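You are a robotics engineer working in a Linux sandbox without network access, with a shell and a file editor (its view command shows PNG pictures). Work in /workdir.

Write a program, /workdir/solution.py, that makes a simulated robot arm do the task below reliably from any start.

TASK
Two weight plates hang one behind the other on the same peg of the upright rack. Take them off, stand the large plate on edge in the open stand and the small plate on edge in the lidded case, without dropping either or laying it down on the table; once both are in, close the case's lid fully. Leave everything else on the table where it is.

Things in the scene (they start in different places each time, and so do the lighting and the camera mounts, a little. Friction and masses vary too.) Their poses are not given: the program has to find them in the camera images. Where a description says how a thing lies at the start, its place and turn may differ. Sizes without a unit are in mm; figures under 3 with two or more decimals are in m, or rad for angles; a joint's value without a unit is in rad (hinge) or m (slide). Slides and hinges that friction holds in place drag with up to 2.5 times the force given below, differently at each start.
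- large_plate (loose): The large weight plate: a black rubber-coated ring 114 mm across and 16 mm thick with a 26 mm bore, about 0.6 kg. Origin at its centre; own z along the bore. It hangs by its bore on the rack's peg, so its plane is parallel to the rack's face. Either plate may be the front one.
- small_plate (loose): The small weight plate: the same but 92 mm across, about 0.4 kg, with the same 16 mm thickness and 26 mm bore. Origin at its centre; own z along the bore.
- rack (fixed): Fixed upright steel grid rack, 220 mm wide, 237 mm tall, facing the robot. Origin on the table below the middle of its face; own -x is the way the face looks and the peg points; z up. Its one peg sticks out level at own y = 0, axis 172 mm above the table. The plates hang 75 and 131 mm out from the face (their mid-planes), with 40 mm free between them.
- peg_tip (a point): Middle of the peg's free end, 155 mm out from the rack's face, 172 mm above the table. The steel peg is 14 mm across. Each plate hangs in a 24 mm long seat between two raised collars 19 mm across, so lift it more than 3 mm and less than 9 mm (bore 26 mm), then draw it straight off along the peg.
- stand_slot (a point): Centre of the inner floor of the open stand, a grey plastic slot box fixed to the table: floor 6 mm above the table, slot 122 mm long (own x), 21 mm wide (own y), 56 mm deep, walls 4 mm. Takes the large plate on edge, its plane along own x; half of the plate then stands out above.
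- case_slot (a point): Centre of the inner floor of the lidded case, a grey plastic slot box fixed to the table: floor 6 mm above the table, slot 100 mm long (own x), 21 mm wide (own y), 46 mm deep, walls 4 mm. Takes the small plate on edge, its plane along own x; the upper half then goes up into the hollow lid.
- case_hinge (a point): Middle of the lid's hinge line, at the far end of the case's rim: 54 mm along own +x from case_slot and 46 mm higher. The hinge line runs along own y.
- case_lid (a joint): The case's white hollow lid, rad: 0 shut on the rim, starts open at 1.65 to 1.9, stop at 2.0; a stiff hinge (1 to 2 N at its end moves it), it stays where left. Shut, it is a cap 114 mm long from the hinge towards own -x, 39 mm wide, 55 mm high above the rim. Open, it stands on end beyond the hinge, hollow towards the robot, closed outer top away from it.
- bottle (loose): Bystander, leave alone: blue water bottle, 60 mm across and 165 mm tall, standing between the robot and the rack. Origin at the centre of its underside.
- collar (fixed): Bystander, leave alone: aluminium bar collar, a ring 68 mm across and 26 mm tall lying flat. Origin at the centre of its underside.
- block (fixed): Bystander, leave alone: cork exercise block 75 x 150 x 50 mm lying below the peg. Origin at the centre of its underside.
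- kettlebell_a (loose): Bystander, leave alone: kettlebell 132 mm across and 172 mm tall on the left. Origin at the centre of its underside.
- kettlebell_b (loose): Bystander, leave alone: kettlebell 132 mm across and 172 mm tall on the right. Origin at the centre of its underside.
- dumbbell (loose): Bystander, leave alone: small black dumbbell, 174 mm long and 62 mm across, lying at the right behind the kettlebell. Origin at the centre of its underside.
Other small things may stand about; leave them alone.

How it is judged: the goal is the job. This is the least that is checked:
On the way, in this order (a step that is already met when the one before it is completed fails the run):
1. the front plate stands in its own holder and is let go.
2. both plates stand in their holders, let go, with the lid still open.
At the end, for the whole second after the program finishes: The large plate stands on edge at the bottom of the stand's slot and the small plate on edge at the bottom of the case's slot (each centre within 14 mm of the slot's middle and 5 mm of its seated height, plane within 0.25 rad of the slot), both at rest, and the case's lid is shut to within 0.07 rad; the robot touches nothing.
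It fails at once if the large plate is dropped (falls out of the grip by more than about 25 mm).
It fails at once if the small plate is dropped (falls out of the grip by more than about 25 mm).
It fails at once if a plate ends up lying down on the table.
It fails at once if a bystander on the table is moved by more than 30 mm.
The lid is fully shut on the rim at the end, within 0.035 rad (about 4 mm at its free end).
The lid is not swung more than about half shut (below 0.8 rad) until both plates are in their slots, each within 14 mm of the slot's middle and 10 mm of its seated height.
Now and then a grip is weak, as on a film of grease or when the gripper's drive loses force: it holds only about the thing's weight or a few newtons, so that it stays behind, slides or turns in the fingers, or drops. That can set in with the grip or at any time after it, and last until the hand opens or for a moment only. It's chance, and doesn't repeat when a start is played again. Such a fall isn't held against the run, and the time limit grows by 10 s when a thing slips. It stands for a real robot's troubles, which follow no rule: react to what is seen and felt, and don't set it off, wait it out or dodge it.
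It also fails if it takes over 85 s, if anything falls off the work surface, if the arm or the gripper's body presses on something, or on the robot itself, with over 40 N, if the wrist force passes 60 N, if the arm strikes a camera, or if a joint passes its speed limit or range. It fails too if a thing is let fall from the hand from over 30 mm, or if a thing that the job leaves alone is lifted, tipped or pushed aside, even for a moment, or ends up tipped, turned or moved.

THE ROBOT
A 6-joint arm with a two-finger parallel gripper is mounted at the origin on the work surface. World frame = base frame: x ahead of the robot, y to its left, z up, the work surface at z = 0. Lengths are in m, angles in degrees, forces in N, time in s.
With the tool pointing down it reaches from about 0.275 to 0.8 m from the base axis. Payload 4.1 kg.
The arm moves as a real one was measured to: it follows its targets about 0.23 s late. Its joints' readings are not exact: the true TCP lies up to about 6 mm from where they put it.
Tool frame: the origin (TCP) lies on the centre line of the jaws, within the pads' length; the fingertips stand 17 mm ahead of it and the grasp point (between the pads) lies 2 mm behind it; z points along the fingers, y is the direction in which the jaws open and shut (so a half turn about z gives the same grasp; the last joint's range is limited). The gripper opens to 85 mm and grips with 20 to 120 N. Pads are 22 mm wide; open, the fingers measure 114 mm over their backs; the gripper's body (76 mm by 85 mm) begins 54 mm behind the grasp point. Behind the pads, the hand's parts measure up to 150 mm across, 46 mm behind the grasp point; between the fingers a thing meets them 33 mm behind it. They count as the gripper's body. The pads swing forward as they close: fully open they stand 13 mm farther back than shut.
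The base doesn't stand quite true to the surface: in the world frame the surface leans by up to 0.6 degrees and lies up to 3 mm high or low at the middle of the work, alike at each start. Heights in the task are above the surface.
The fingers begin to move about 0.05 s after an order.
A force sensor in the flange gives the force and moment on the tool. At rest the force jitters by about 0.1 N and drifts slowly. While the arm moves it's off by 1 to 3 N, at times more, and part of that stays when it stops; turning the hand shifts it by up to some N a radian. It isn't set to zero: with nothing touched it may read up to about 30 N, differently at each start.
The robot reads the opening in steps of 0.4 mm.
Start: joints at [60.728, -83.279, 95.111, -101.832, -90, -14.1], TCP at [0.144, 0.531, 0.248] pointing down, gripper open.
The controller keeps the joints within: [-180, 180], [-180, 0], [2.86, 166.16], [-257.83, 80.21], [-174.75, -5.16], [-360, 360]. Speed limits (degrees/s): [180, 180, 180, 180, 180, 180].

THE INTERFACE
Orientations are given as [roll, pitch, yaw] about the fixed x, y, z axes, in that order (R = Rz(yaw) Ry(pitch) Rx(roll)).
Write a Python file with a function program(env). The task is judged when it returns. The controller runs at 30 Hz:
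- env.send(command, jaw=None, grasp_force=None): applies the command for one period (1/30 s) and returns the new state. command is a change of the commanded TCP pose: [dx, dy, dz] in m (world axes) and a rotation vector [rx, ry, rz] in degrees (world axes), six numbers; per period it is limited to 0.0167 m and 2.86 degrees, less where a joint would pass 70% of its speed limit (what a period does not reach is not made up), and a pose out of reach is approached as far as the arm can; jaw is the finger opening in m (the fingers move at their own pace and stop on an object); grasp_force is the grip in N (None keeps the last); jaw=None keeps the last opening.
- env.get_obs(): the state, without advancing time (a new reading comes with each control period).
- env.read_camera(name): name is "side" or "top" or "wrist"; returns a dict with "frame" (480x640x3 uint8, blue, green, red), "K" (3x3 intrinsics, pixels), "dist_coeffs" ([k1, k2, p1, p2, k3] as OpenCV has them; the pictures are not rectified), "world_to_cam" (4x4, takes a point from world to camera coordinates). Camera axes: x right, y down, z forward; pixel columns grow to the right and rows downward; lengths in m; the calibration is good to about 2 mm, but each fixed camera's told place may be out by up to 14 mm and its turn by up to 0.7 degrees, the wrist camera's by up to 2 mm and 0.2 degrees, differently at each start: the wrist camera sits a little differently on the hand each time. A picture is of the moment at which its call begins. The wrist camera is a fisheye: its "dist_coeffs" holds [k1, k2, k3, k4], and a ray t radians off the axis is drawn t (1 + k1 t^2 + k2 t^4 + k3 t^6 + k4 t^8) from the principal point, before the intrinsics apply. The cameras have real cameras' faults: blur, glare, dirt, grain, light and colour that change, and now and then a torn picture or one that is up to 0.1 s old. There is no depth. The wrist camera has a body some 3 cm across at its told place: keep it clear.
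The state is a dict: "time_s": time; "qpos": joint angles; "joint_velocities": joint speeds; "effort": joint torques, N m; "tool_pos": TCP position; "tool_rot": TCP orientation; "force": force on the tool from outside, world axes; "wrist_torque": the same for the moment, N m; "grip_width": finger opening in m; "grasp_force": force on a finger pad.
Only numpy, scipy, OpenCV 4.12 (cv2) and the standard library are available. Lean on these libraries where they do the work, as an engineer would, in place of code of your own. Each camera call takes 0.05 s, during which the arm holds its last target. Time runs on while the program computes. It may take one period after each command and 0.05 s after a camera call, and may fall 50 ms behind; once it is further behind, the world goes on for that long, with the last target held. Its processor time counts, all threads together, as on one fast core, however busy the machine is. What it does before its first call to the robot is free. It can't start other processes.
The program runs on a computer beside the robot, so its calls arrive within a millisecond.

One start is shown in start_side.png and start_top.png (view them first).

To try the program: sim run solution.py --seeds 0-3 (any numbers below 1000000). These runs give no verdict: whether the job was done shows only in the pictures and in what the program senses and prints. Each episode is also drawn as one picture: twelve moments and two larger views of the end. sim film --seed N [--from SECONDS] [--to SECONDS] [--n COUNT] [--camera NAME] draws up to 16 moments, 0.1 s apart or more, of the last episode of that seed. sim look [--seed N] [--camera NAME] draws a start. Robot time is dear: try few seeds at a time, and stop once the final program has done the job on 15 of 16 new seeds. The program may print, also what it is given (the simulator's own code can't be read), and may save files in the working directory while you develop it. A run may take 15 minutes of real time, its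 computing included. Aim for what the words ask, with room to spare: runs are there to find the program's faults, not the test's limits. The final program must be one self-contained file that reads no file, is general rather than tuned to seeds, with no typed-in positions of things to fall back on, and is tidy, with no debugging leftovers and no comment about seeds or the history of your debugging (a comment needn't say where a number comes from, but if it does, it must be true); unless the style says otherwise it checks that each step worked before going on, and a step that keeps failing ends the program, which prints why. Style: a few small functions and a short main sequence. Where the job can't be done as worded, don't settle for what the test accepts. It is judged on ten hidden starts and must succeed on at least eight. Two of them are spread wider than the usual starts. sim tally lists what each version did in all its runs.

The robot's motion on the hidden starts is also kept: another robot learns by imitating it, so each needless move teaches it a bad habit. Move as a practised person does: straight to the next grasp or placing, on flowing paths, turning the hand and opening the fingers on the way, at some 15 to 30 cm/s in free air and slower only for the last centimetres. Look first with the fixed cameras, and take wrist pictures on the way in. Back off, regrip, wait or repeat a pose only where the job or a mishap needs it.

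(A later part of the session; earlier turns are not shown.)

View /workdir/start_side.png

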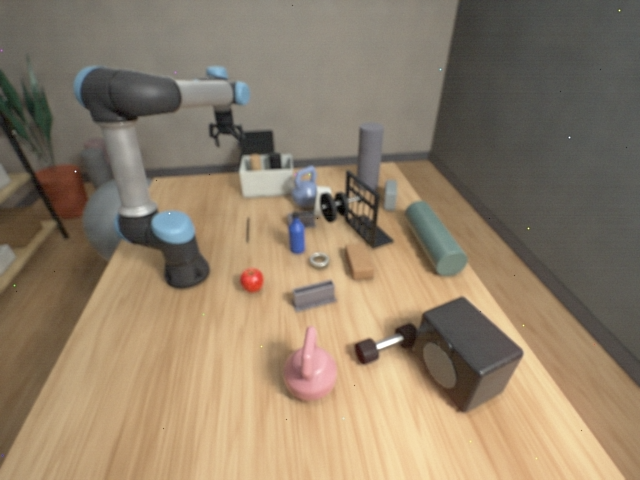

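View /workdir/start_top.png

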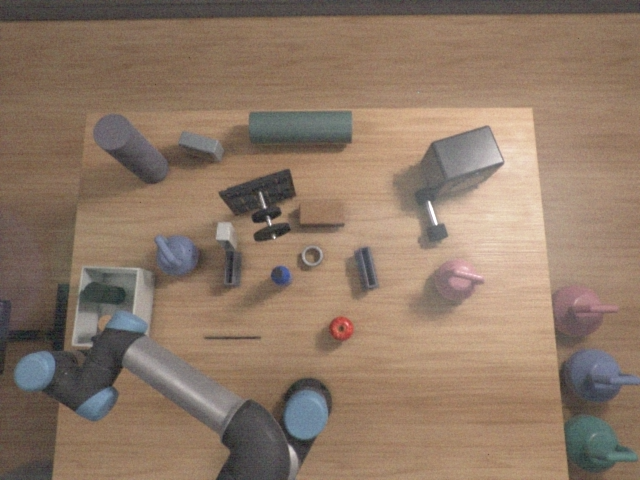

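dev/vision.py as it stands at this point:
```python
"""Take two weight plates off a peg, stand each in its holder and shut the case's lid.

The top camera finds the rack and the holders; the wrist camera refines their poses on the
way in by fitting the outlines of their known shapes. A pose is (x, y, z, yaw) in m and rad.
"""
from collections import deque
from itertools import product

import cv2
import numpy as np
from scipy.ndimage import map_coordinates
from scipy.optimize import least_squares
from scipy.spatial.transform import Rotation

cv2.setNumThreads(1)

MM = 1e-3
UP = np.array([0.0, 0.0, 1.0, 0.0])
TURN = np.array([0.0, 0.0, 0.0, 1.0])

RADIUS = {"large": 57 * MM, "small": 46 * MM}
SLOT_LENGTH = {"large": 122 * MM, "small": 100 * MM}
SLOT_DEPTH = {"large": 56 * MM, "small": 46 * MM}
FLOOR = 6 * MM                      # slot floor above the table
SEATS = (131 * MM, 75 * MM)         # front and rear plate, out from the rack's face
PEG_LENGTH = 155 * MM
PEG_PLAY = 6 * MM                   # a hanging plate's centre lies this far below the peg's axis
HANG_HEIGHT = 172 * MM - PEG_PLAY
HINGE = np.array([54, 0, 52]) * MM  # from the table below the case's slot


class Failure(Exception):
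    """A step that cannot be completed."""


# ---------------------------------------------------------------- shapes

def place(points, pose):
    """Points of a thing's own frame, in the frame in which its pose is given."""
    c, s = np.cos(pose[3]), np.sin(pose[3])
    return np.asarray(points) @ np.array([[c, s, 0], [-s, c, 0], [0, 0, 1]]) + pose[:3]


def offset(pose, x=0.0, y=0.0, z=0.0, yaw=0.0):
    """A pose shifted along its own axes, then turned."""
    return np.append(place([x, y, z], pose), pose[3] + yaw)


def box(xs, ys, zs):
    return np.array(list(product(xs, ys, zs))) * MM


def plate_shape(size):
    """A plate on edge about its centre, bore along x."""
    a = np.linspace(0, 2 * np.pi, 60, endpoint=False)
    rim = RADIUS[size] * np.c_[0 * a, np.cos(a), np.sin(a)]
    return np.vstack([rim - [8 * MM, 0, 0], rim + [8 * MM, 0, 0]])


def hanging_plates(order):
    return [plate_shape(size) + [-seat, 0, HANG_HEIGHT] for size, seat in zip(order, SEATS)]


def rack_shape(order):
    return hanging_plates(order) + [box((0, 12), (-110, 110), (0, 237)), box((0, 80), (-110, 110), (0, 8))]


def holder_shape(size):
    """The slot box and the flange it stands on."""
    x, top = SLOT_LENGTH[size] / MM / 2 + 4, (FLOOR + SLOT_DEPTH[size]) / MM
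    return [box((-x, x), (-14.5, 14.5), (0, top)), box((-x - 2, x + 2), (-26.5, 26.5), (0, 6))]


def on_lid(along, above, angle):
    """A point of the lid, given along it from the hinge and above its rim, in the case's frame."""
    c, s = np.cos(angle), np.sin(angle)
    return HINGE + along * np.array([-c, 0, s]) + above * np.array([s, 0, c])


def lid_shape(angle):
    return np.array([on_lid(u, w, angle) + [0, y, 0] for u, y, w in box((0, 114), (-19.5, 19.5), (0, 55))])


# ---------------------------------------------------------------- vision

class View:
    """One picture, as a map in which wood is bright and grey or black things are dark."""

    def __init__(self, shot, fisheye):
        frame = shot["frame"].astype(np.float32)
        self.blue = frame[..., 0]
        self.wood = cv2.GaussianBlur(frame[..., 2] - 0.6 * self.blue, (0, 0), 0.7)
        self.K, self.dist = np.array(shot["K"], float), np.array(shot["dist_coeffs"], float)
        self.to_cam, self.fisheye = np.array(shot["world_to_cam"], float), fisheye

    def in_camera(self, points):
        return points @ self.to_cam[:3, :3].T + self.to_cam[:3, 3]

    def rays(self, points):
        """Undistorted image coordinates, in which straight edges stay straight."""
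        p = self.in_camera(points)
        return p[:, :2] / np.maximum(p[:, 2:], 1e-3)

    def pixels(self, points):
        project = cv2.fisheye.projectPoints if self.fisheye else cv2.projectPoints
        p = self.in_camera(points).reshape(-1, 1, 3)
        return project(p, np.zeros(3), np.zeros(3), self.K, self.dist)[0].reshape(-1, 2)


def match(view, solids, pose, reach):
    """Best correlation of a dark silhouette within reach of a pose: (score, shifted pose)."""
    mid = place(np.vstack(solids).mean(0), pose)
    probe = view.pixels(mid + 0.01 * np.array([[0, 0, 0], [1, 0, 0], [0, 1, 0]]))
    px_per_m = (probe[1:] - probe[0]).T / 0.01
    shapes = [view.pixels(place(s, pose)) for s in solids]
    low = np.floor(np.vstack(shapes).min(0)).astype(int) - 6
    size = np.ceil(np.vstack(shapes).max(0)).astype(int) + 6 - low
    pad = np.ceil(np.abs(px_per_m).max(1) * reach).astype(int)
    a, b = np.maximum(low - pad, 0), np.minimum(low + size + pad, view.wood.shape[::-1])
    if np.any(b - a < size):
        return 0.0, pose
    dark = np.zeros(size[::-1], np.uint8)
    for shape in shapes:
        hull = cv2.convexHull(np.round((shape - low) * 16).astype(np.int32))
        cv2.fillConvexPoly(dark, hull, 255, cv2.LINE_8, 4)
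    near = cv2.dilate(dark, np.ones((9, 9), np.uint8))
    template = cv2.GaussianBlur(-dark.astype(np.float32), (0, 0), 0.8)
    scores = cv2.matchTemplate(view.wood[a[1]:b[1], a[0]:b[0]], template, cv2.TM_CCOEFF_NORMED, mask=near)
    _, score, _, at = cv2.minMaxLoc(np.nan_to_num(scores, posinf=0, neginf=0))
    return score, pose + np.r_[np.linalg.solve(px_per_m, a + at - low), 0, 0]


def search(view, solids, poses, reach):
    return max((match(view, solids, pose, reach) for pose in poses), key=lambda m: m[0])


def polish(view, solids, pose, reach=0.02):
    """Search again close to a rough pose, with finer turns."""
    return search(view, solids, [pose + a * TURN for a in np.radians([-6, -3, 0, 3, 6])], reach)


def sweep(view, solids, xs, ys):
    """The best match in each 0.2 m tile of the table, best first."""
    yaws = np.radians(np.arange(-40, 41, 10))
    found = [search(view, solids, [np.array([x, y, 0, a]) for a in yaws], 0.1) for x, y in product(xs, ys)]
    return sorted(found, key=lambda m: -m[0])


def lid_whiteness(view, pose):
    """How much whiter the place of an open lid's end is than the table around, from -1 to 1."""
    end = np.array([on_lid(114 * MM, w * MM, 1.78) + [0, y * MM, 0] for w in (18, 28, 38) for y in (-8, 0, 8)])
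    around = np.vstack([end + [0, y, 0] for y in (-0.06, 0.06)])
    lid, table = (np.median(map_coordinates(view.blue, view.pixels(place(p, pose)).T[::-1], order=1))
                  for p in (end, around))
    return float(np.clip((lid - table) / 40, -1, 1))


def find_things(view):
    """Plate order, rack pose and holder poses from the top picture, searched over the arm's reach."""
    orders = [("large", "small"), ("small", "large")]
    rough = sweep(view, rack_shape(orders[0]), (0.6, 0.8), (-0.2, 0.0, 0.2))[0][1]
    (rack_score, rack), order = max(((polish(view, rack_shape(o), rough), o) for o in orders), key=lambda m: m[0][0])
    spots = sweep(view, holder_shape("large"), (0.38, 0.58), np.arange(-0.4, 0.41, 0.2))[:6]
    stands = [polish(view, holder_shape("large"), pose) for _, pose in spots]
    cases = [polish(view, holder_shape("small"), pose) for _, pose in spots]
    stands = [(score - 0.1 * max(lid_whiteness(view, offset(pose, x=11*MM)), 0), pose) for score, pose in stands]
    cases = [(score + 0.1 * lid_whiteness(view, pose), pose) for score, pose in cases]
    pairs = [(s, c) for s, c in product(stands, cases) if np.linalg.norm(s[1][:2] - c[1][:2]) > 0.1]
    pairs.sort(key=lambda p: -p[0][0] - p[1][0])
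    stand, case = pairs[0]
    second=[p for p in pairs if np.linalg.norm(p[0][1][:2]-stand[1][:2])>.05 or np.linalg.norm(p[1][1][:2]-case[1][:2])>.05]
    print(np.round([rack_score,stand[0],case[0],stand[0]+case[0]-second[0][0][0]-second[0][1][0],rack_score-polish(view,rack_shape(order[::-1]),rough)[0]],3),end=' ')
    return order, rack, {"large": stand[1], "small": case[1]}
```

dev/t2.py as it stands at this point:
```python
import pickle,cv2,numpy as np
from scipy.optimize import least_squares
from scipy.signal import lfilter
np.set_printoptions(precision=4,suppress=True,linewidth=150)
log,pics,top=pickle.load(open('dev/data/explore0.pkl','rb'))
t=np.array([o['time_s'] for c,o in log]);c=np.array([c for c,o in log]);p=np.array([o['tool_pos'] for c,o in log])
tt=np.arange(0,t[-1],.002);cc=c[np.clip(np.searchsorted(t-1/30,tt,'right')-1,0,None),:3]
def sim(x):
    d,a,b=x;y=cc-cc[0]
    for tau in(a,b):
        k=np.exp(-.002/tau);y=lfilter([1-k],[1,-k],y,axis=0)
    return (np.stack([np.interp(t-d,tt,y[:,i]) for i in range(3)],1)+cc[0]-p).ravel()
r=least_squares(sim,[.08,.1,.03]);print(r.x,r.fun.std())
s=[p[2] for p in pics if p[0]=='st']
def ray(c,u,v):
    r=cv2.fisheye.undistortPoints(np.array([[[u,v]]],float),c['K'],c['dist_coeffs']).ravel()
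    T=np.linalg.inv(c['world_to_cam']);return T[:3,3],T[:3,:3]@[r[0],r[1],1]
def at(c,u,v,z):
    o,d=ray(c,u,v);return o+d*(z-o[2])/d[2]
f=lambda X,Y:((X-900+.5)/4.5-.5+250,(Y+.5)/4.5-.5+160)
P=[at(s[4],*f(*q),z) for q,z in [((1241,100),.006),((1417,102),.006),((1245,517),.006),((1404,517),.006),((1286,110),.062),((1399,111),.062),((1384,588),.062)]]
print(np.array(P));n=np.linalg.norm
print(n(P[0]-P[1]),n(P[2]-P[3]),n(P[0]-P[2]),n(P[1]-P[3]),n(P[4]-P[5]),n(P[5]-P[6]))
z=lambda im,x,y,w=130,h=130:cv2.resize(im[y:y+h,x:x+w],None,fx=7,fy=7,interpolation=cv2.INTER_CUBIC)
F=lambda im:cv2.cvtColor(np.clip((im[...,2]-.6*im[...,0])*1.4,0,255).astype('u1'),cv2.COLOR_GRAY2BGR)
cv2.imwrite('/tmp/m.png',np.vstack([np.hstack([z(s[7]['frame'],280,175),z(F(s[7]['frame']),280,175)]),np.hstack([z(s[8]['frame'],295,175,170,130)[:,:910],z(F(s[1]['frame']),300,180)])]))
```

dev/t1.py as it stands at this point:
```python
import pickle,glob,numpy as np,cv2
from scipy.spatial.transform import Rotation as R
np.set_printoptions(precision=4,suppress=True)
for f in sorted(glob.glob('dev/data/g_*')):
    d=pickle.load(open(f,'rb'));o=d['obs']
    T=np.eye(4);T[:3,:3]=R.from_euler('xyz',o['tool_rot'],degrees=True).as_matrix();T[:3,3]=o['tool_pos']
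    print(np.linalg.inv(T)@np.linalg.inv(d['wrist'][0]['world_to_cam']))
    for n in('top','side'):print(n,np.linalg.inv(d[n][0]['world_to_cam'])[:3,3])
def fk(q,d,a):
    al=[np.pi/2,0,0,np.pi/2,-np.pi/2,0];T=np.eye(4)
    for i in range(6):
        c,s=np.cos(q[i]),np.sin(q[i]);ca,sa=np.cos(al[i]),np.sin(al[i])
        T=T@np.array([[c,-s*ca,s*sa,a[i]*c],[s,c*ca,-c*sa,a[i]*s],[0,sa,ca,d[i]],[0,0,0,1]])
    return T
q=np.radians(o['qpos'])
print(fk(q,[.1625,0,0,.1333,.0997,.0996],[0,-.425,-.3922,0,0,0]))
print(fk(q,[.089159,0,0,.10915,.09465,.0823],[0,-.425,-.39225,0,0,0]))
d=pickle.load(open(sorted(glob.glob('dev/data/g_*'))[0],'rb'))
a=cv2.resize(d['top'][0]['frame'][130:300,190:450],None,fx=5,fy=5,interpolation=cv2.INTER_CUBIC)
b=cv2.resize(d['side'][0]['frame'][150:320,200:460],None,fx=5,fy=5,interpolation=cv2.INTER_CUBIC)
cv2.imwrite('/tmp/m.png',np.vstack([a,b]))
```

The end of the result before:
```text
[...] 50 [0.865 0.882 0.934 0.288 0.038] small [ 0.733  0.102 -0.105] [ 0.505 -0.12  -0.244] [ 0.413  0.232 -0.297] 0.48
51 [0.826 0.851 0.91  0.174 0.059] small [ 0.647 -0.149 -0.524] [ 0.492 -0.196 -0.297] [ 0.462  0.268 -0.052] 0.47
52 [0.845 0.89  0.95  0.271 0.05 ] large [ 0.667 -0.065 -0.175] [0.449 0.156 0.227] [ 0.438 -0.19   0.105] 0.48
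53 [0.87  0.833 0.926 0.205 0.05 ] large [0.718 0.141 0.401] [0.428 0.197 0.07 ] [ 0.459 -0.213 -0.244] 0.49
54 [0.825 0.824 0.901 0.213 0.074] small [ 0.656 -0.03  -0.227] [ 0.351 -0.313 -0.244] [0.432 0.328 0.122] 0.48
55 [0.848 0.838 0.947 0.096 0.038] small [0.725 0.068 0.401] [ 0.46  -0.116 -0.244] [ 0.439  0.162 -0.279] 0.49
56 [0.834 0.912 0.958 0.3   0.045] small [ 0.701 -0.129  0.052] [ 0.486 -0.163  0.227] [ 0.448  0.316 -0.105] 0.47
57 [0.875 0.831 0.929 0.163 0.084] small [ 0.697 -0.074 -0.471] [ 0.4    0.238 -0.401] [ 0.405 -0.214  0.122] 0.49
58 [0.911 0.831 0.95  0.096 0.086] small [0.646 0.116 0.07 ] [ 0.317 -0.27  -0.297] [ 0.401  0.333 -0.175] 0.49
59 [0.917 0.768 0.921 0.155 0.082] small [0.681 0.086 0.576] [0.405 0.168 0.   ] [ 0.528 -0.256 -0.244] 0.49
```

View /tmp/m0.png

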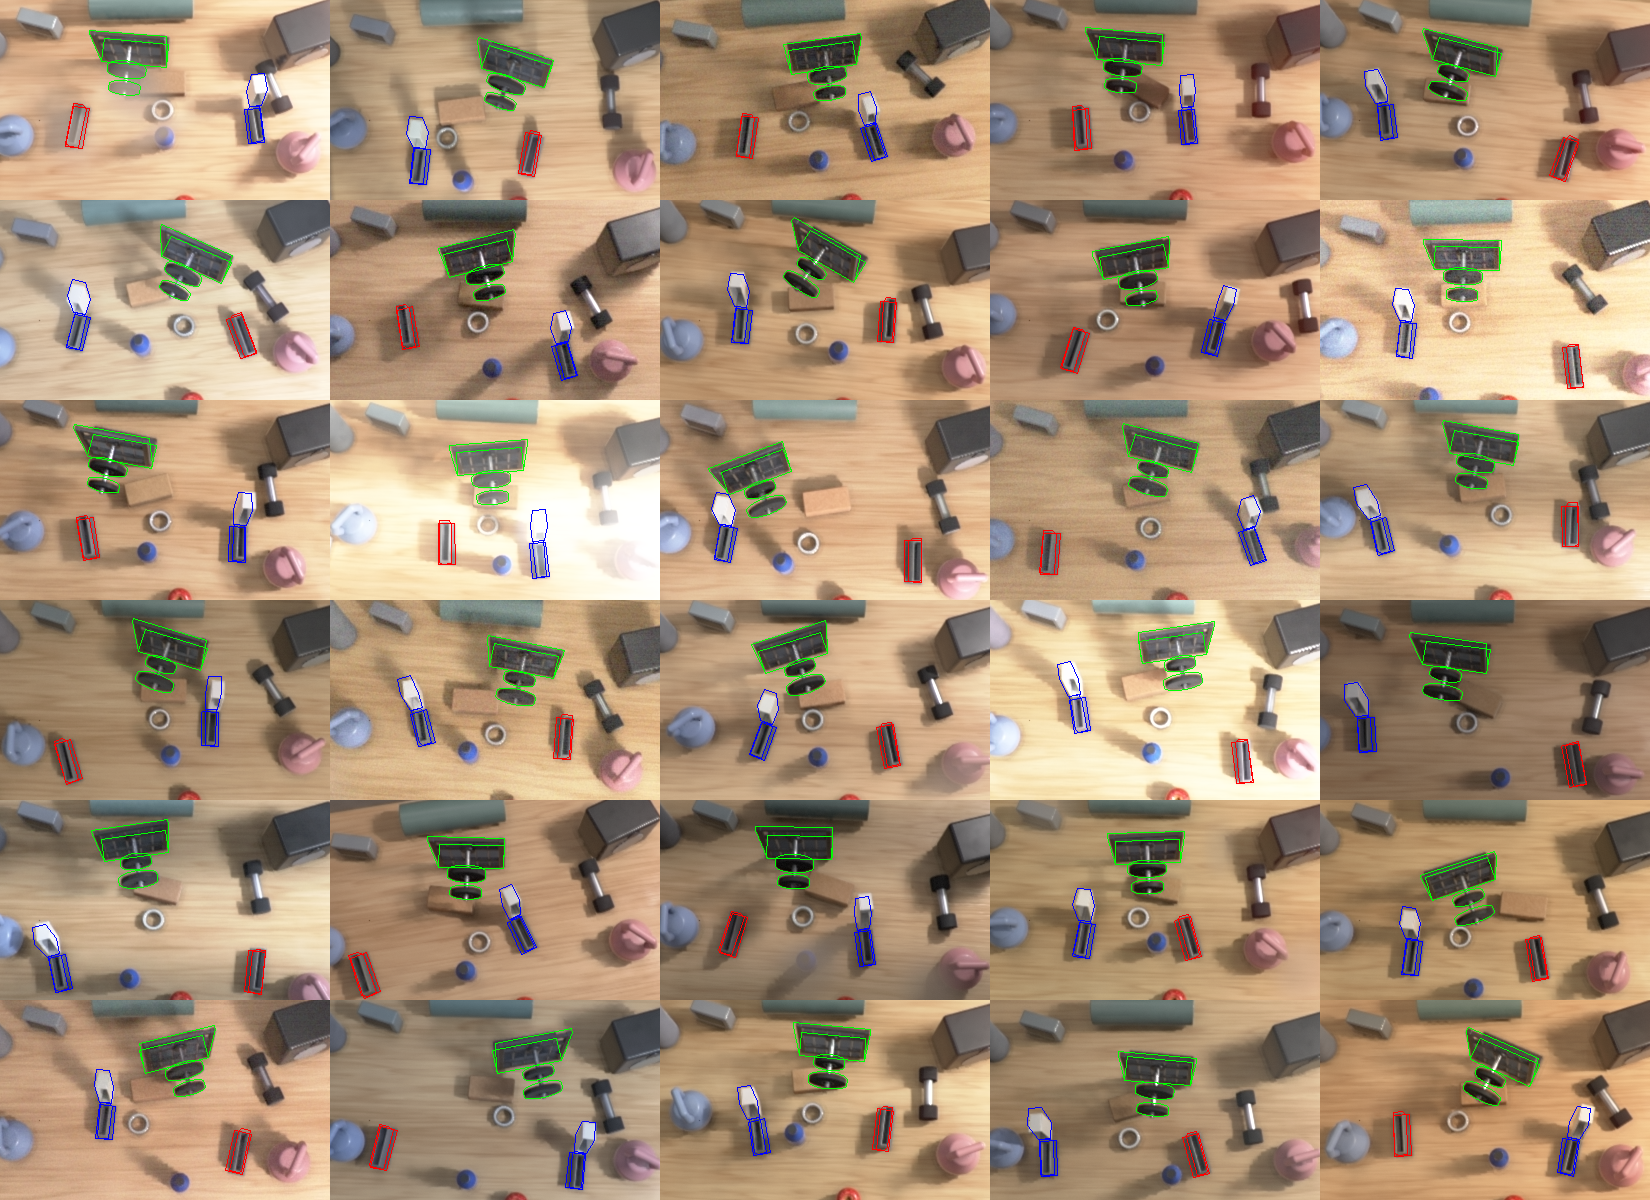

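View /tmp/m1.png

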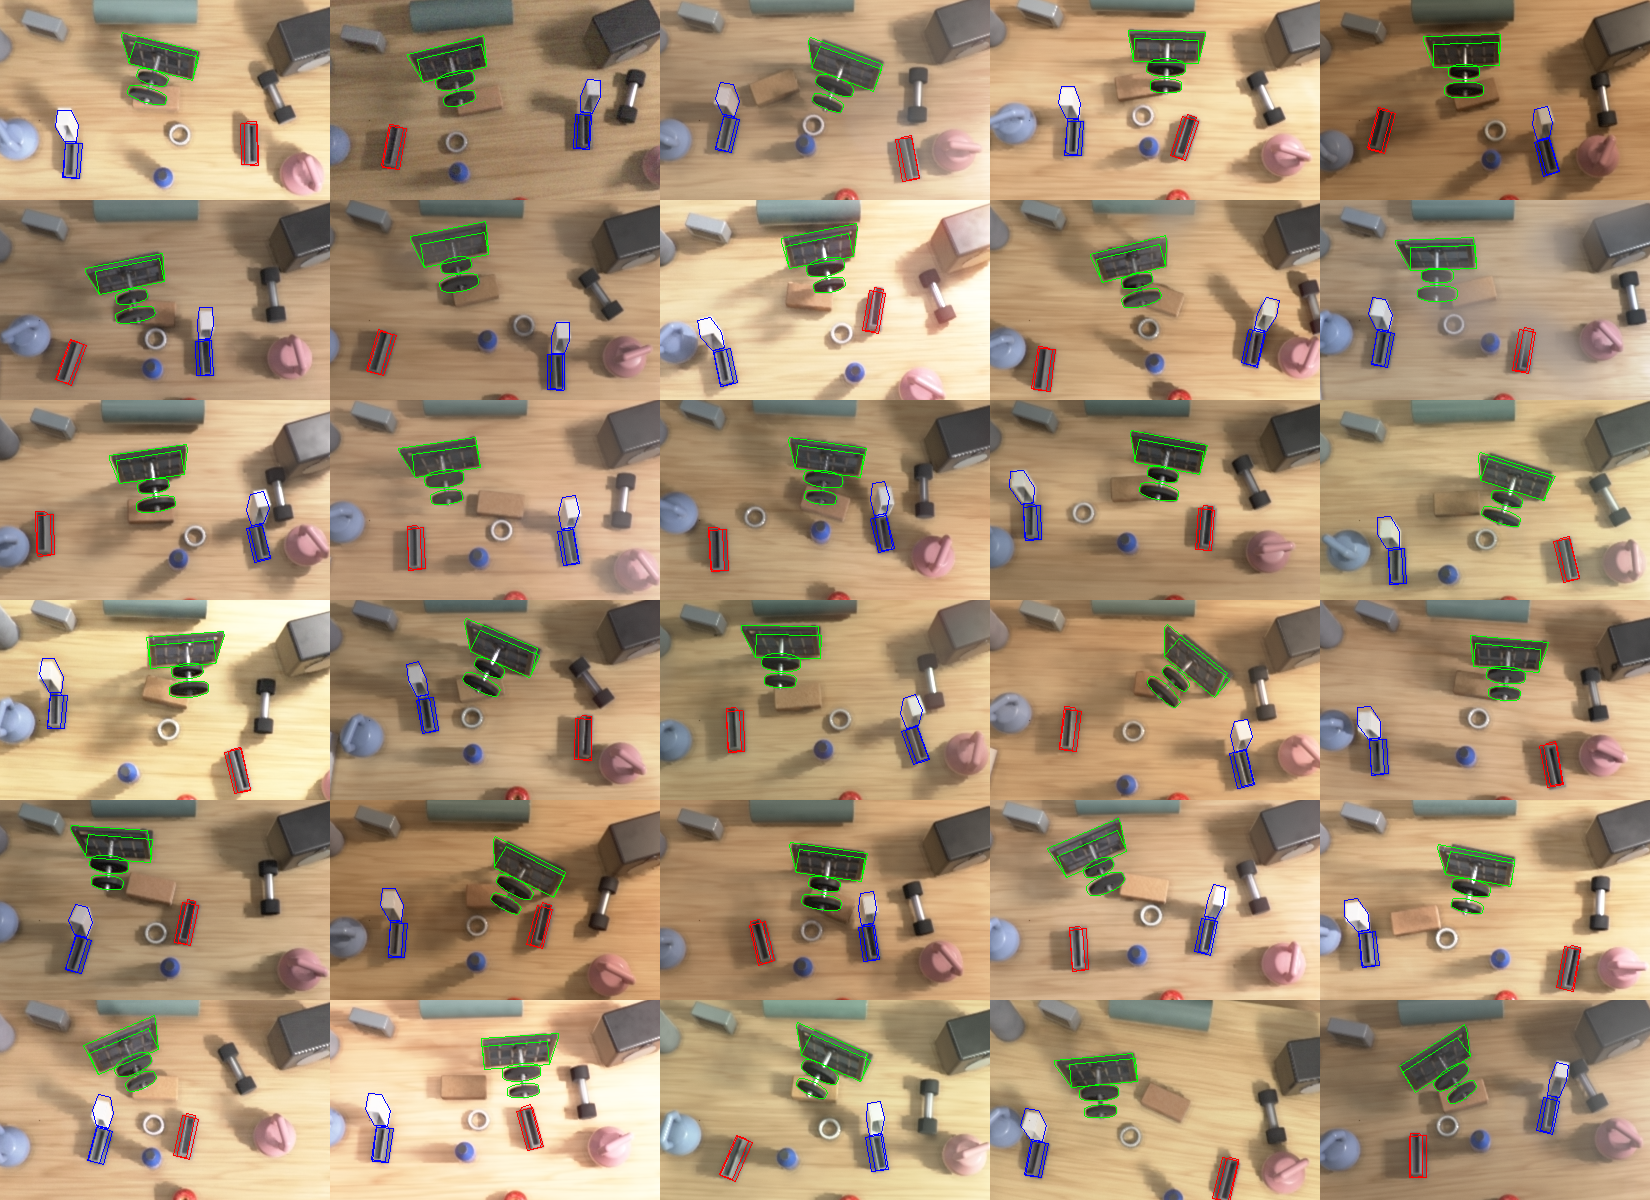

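```bash
cd /workdir; cat >> dev/vision.py <<'E'


def covers(view, solid, rays, margin):
    """Which rays pass through a convex solid, grown by a margin in pixels."""
    corners = view.rays(solid)
    hull = corners[cv2.convexHull(corners.astype(np.float32), returnPoints=False).ravel()]
    edges = np.roll(hull, -1, axis=0) - hull
    outward = np.c_[edges[:, 1], -edges[:, 0]] / np.linalg.norm(edges, axis=1, keepdims=True)
    return np.max(rays @ outward.T - np.sum(hull * outward, axis=1), axis=1) < margin / view.K[0, 0]


def outline(view, solids, pose, hiders):
    """Points of a thing's visible outline (own frame), their outward image normals, the share visible."""
    points, ahead = [], []
    for solid in solids:
        hull = cv2.convexHull(view.rays(place(solid, pose)).astype(np.float32), returnPoints=False)
        loop = solid[hull.ravel()]
        for a, b in zip(loop, np.roll(loop, -1, axis=0)):
            length = np.linalg.norm(b - a)
            n = max(1, round(length / (4 * MM)))
            own = a + np.outer((np.arange(n) + 0.5) / n, b - a)
            points.append(own)
            ahead.append(own + (b - a) / length * MM)
    points, ahead = np.vstack(points), np.vstack(ahead)
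    rays = view.rays(place(points, pose))
    outer = ~np.any([covers(view, place(s, pose), rays, -0.05) for s in solids], axis=0)
    seen = outer & (np.linalg.norm(rays, axis=1) < 1.5)
    for hider in hiders:
        seen &= ~covers(view, hider, rays, 4)
    if not seen.any():
        return points[seen], None, 0.0
    along = view.pixels(place(ahead[seen], pose)) - view.pixels(place(points[seen], pose))
    normals = np.c_[along[:, 1], -along[:, 0]] / np.linalg.norm(along, axis=1, keepdims=True)
    return points[seen], normals, seen.sum() / outer.sum()


def edge_offsets(view, pixels, normals, reach):
    """Distance along each normal to the steepest step from dark to wood, and the step's weight."""
    steps = np.arange(-reach - 1, reach + 1.01, 0.5)
    line = pixels[:, None] + normals[:, None] * steps[:, None]
    profile = map_coordinates(view.wood, line.T[::-1], order=1, mode="nearest").T
    slope = profile[:, 2:] - profile[:, :-2]
    peak = np.argmax(slope[:, 1:-1], axis=1) + 1
    before, top, after = (slope[np.arange(len(peak)), peak + k] for k in (-1, 0, 1))
    shift = 0.5 * (after - before) / np.maximum(2 * top - before - after, 1e-6)
    weight = np.clip(top / (0.6 * max(np.percentile(top, 75), 5)), 0, 1)
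    weight[(top < np.maximum(before, after)) | (weight < 0.3)] = 0
    return steps[peak + 1] + 0.5 * np.clip(shift, -1, 1), weight


def fit_outline(view, solids, start, prior, cov, hiders):
    """Fit an outline to the picture under a Gaussian prior: (pose, covariance, share of good edges)."""
    pose, whiten = start, np.linalg.cholesky(np.linalg.inv(cov)).T
    for reach in (5, 3, 2):
        points, normals, _ = outline(view, solids, pose, hiders)
        if len(points) < 15:
            return prior, cov, 0.0
        pixels = view.pixels(place(points, pose))
        found, weight = edge_offsets(view, pixels, normals, reach)
        slopes = [np.sum((view.pixels(place(points, pose + d)) - pixels) * normals, axis=1) / 1e-4
                  for d in 1e-4 * np.eye(4)]
        design = np.c_[np.transpose(slopes), np.ones(len(points))]   # last: blur's widening of the outline
        a = np.vstack([design * weight[:, None] / EDGE_NOISE, np.c_[whiten, np.zeros(4)], [0, 0, 0, 0, 1 / 0.3]])
        ...
E
python3 - <<'E'
s=open('/workdir/dev/vision.py').read()
i=s.index("        a = np.vstack([design")
s=s[:i]+'''        belief = block_diag(whiten, 1 / 0.25)
        miss = np.append(prior - pose, 0)
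        step, trust = np.zeros(5), weight
        for scale in (reach, reach / 2, 0.6, 0.5):
            trust = weight / (1 + ((found - design @ step) / scale) ** 2) / EDGE_NOISE ** 2
            information = design.T @ (design * trust[:, None]) + belief.T @ belief
            step = np.linalg.solve(information, design.T @ (found * trust) + belief.T @ belief @ miss)
        pose = pose + step[:4]
    good = (np.abs(found - design @ step) < 0.8) & (weight > 0)
    fit_outline.dbg=(pixels+normals*found[:,None],good,step[4],np.std((found - design @ step)[good]))
    return pose, np.linalg.inv(information)[:4, :4], good.mean()
'''
s=s.replace("from scipy.ndimage","from scipy.linalg import block_diag\nfrom scipy.ndimage").replace("MM = 1e-3\n","MM = 1e-3\nEDGE_NOISE=1.0\n")
open('/workdir/dev/vision.py','w').write(s)
E
cat > dev/t4.py <<'E'
import sys,time,pickle,glob;sys.path.insert(0,'dev')
import vision
from vision import *
np.set_printoptions(precision=2,suppress=True,linewidth=170)
log,pics,top=pickle.load(open('dev/data/explore0.pkl','rb'))
order,rack,h=find_things(View(top,False));print()
U=np.array([1e3,1e3,1e3,57.3]);out=[]
for name,sol,p in(('rack',hanging_plates(order),rack),('stand',holder_shape('large'),h['large']),('case',holder_shape('small'),h['small'])):
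  print(name,p*U)
  for i,(k,o,sh) in enumerate(pics):
    v=View(sh,True);hand=np.r_[o['tool_pos'],np.radians(o['tool_rot'][2])];w=o['grip_width']*500
    hid=[place(box((-13,13),(-w-16,w+16),(-19,40)),hand),place(box((-20,20),(-75,75),(22,110)),hand)]
    if name=='case':hid+=[place(np.vstack([lid_shape(1.65),lid_shape(1.9)]),p)]
    vis=outline(v,sol,p,hid)[2]
    if vis<.4:continue
    t=time.process_time()
    sc,q=polish(v,sol,p,.03);t1=time.process_time()
    r,c,g=fit_outline(v,sol,q,q,np.diag([.01,.01,.005,.05])**2,hid);t2=time.process_time()
    px,good,b,sd=fit_outline.dbg
    print(i,k,'vis %.2f sc %.2f'%(vis,sc),q*U,r*U,np.sqrt(np.diag(c))*U,'good %.2f bias %.2f sd %.2f n %d  t %.3f %.3f'%(g,b,sd,len(px),t1-t,t2-t1))
    if k=='st':
      c0=np.clip(px.mean(0).astype(int)-70,0,[500,340]);im=cv2.resize(sh['frame'][c0[1]:c0[1]+140,c0[0]:c0[0]+140],None,fx=3,fy=3,interpolation=cv2.INTER_CUBIC)
      for a,gg in zip(px,good):cv2.circle(im,tuple(((a-c0+.5)*3-.5).round().astype(int)),1,(0,255,0) if gg else (0,0,255),-1)
      out.append(im)
out+=[out[0]*0]*(-len(out)%4)
cv2.imwrite('/tmp/m.png',np.vstack([np.hstack(out[i:i+4]) for i in range(0,len(out),4)]))
E
python3 dev/t4.py
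```

View /tmp/m.png

```text
[0.86 0.86 0.93 0.24 0.06] 
rack [714.75  49.28   0.    -7.  ]
6 mv vis 0.40 sc 0.48 [703.15  31.33   0.   -13.  ] [707.26  41.14   1.26  -7.89] [2.01 2.56 3.8  1.09] good 0.45 bias -0.10 sd 0.34 n 44  t 0.012 0.006
7 mv vis 0.57 sc 0.62 [705.49  44.52   0.    -7.  ] [708.28  48.33   1.74  -4.65] [0.74 1.31 2.62 0.75] good 0.64 bias -0.31 sd 0.33 n 72  t 0.013 0.006
8 mv vis 0.69 sc 0.78 [706.21  50.27   0.    -4.  ] [705.32  47.28   5.66  -5.81] [0.46 1.06 1.9  0.54] good 0.78 bias -0.40 sd 0.37 n 83  t 0.013 0.006
9 st vis 0.73 sc 0.79 [704.98  51.82   0.    -4.  ] [705.78  47.84   4.13  -5.63] [0.34 0.89 1.66 0.43] good 0.87 bias -0.45 sd 0.31 n 89  t 0.014 0.006
10 st vis 0.61 sc 0.64 [705.77  51.52   0.    -4.  ] [705.65  48.25   4.88  -5.88] [0.48 1.03 1.49 0.59] good 0.73 bias -0.41 sd 0.35 n 73  t 0.017 0.006
11 st vis 0.63 sc 0.84 [704.51  50.46   0.    -4.  ] [704.91  47.08   2.68  -5.86] [0.42 1.02 1.34 0.45] good 0.85 bias -0.23 sd 0.36 n 80  t 0.016 0.006
stand [503.23 235.21   0.   -10.  ]
3 mv vis 0.57 sc 0.92 [500.51 231.11   0.   -10.  ] [498.37 231.08   2.54 -10.45] [1.9  1.96 3.39 0.49] good 1.00 bias 0.11 sd 0.23 n 64  t 0.009 0.003
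4 mv vis 1.00 sc 0.91 [498.21 229.8    0.   -10.  ] [498.59 230.76   0.97 -10.55] [1.11 1.15 3.15 0.35] good 0.92 bias -0.25 sd 0.34 n 116  t 0.009 0.003
5 mv vis 1.00 sc 0.93 [498.73 231.9    0.   -10.  ] [497.76 229.38   1.3  -10.29] [0.59 0.5  2.88 0.34] good 0.87 bias 0.13 sd 0.22 n 113  t 0.009 0.003
6 mv vis 1.00 sc 0.94 [498.51 229.87   0.   -10.  ] [498.15 228.74  -0.31  -9.89] [0.57 0.27 3.35 0.35] good 0.95 bias 0.23 sd 0.34 n 100  t 0.009 0.003
7 mv vis 1.00 sc 0.91 [498.47 229.62   0.   -10.  ] [498.83 227.9    2.67 -10.2 ] [0.55 0.5  3.04 0.36] good 0.91 bias 0.17 sd 0.26 n 113  t 0.009 0.003
8 mv vis 1.00 sc 0.91 [498.42 229.43   0.   -10.  ] [498.44 227.26   2.04 -10.17] [0.69 0.69 3.12 0.37] good 0.94 bias 0.15 sd 0.26 n 108  t 0.009 0.003
9 st vis 1.00 sc 0.90 [498.41 229.39   0.   -10.  ] [498.68 227.15   3.35 -10.11] [0.71 0.72 3.11 0.36] good 0.91 bias 0.20 sd 0.26 n 109  t 0.009 0.003
10 st vis 1.00 sc 0.89 [497.31 230.54   0.   -10.  ] [498.77 227.14   4.24 -10.24] [0.64 0.67 2.48 0.31] good 0.94 bias 0.16 sd 0.24 n 111  t 0.010 0.003
11 st vis 1.00 sc 0.88 [496.6  228.61   0.   -10.  ] [497.82 227.9    0.75 -10.08] [1.02 0.78 2.85 0.33] good 0.96 bias 0.17 sd 0.28 n 114  t 0.009 0.003
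12 st vis 0.83 sc 0.90 [497.48 234.33   0.   -10.  ] [497.27 232.5    6.8   -9.9 ] [0.6  0.26 3.39 0.31] good 0.93 bias 0.21 sd 0.18 n 94  t 0.010 0.003
13 st vis 0.62 sc 0.79 [497.29 234.72   0.   -10.  ] [496.56 233.09   5.3  -10.01] [0.48 0.27 3.35 0.35] good 1.00 bias 0.21 sd 0.15 n 69  t 0.013 0.003
14 st vis 0.89 sc 0.91 [497.21 234.28   0.   -10.  ] [497.23 232.45   7.1   -9.64] [0.62 0.26 3.62 0.29] good 0.98 bias 0.22 sd 0.20 n 100  t 0.010 0.003
15 mv vis 0.92 sc 0.89 [499.13 233.82   0.   -10.  ] [497.4  232.36   4.36  -9.51] [0.59 0.34 2.69 0.32] good 0.93 bias 0.22 sd 0.28 n 113  t 0.010 0.003
16 mv vis 1.00 sc 0.90 [497.18 235.16   0.   -10.  ] [496.4  231.87   2.1   -9.37] [0.54 1.15 2.6  0.42] good 0.96 bias 0.08 sd 0.23 n 114  t 0.010 0.003
17 mv vis 1.00 sc 0.95 [493.84 232.8    0.    -7.  ] [494.08 230.17   1.04  -8.75] [0.67 2.69 2.84 0.64] good 0.88 bias -0.08 sd 0.23 n 118  t 0.009 0.003
18 mv vis 0.91 sc 0.94 [492.43 229.3    0.    -7.  ] [492.19 228.6    0.01  -7.85] [0.7  4.04 2.94 0.98] good 0.93 bias -0.15 sd 0.24 n 112  t 0.007 0.003
19 st vis 0.55 sc 0.74 [491.51 226.1    0.    -4.  ] [491.29 226.9    0.27  -6.53] [0.99 5.31 3.17 1.7 ] good 0.81 bias 0.02 sd 0.32 n 68  t 0.007 0.003
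case [ 491.24 -341.11    0.      3.  ]
12 st vis 0.66 sc 0.76 [ 495.31 -356.33    0.      3.  ] [ 493.89 -354.04    1.13    5.16] [0.9  5.43 3.46 1.52] good 0.92 bias 0.07 sd 0.27 n 60  t 0.007 0.003
14 st vis 0.85 sc 0.78 [ 492.55 -354.16    0.      9.  ] [ 494.15 -354.06    0.63    7.27] [0.85 5.2  3.49 1.51] good 0.93 bias 0.01 sd 0.25 n 80  t 0.006 0.003
15 mv vis 0.89 sc 0.77 [ 492.64 -353.18    0.      9.  ] [ 494.08 -353.14    0.74    7.02] [0.85 4.96 3.52 1.32] good 0.89 bias -0.04 sd 0.26 n 92  t 0.007 0.003
16 mv vis 0.88 sc 0.81 [ 492.95 -349.55    0.      9.  ] [ 492.96 -350.24    1.51    6.99] [0.79 3.81 3.55 1.07] good 0.87 bias -0.07 sd 0.27 n 89  t 0.007 0.003
17 mv vis 0.86 sc 0.84 [ 491.17 -348.33    0.      6.  ] [ 490.57 -348.41    0.86    6.48] [0.96 2.19 3.71 0.76] good 0.75 bias -0.18 sd 0.38 n 83  t 0.008 0.003
18 mv vis 0.84 sc 0.86 [ 487.93 -345.14    0.      6.  ] [ 486.73 -346.69   -1.6     7.44] [0.65 0.74 4.   0.55] good 0.71 bias -0.14 sd 0.30 n 87  t 0.009 0.003
19 st vis 0.86 sc 0.76 [ 488.26 -345.38    0.      6.  ] [ 486.96 -346.68    7.37    6.23] [0.63 0.36 3.84 0.48] good 0.81 bias 0.34 sd 0.25 n 86  t 0.009 0.003
20 st vis 0.62 sc 0.62 [ 486.2  -344.89    0.      6.  ] [ 486.52 -346.14    7.75    6.16] [0.5  0.36 3.24 0.47] good 0.97 bias 0.30 sd 0.22 n 64  t 0.012 0.003
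21 st vis 0.84 sc 0.83 [ 489.15 -348.53    0.      6.  ] [ 487.41 -349.09   -2.82    7.43] [0.51 0.72 3.59 0.47] good 0.73 bias -0.19 sd 0.34 n 115  t 0.010 0.003
```

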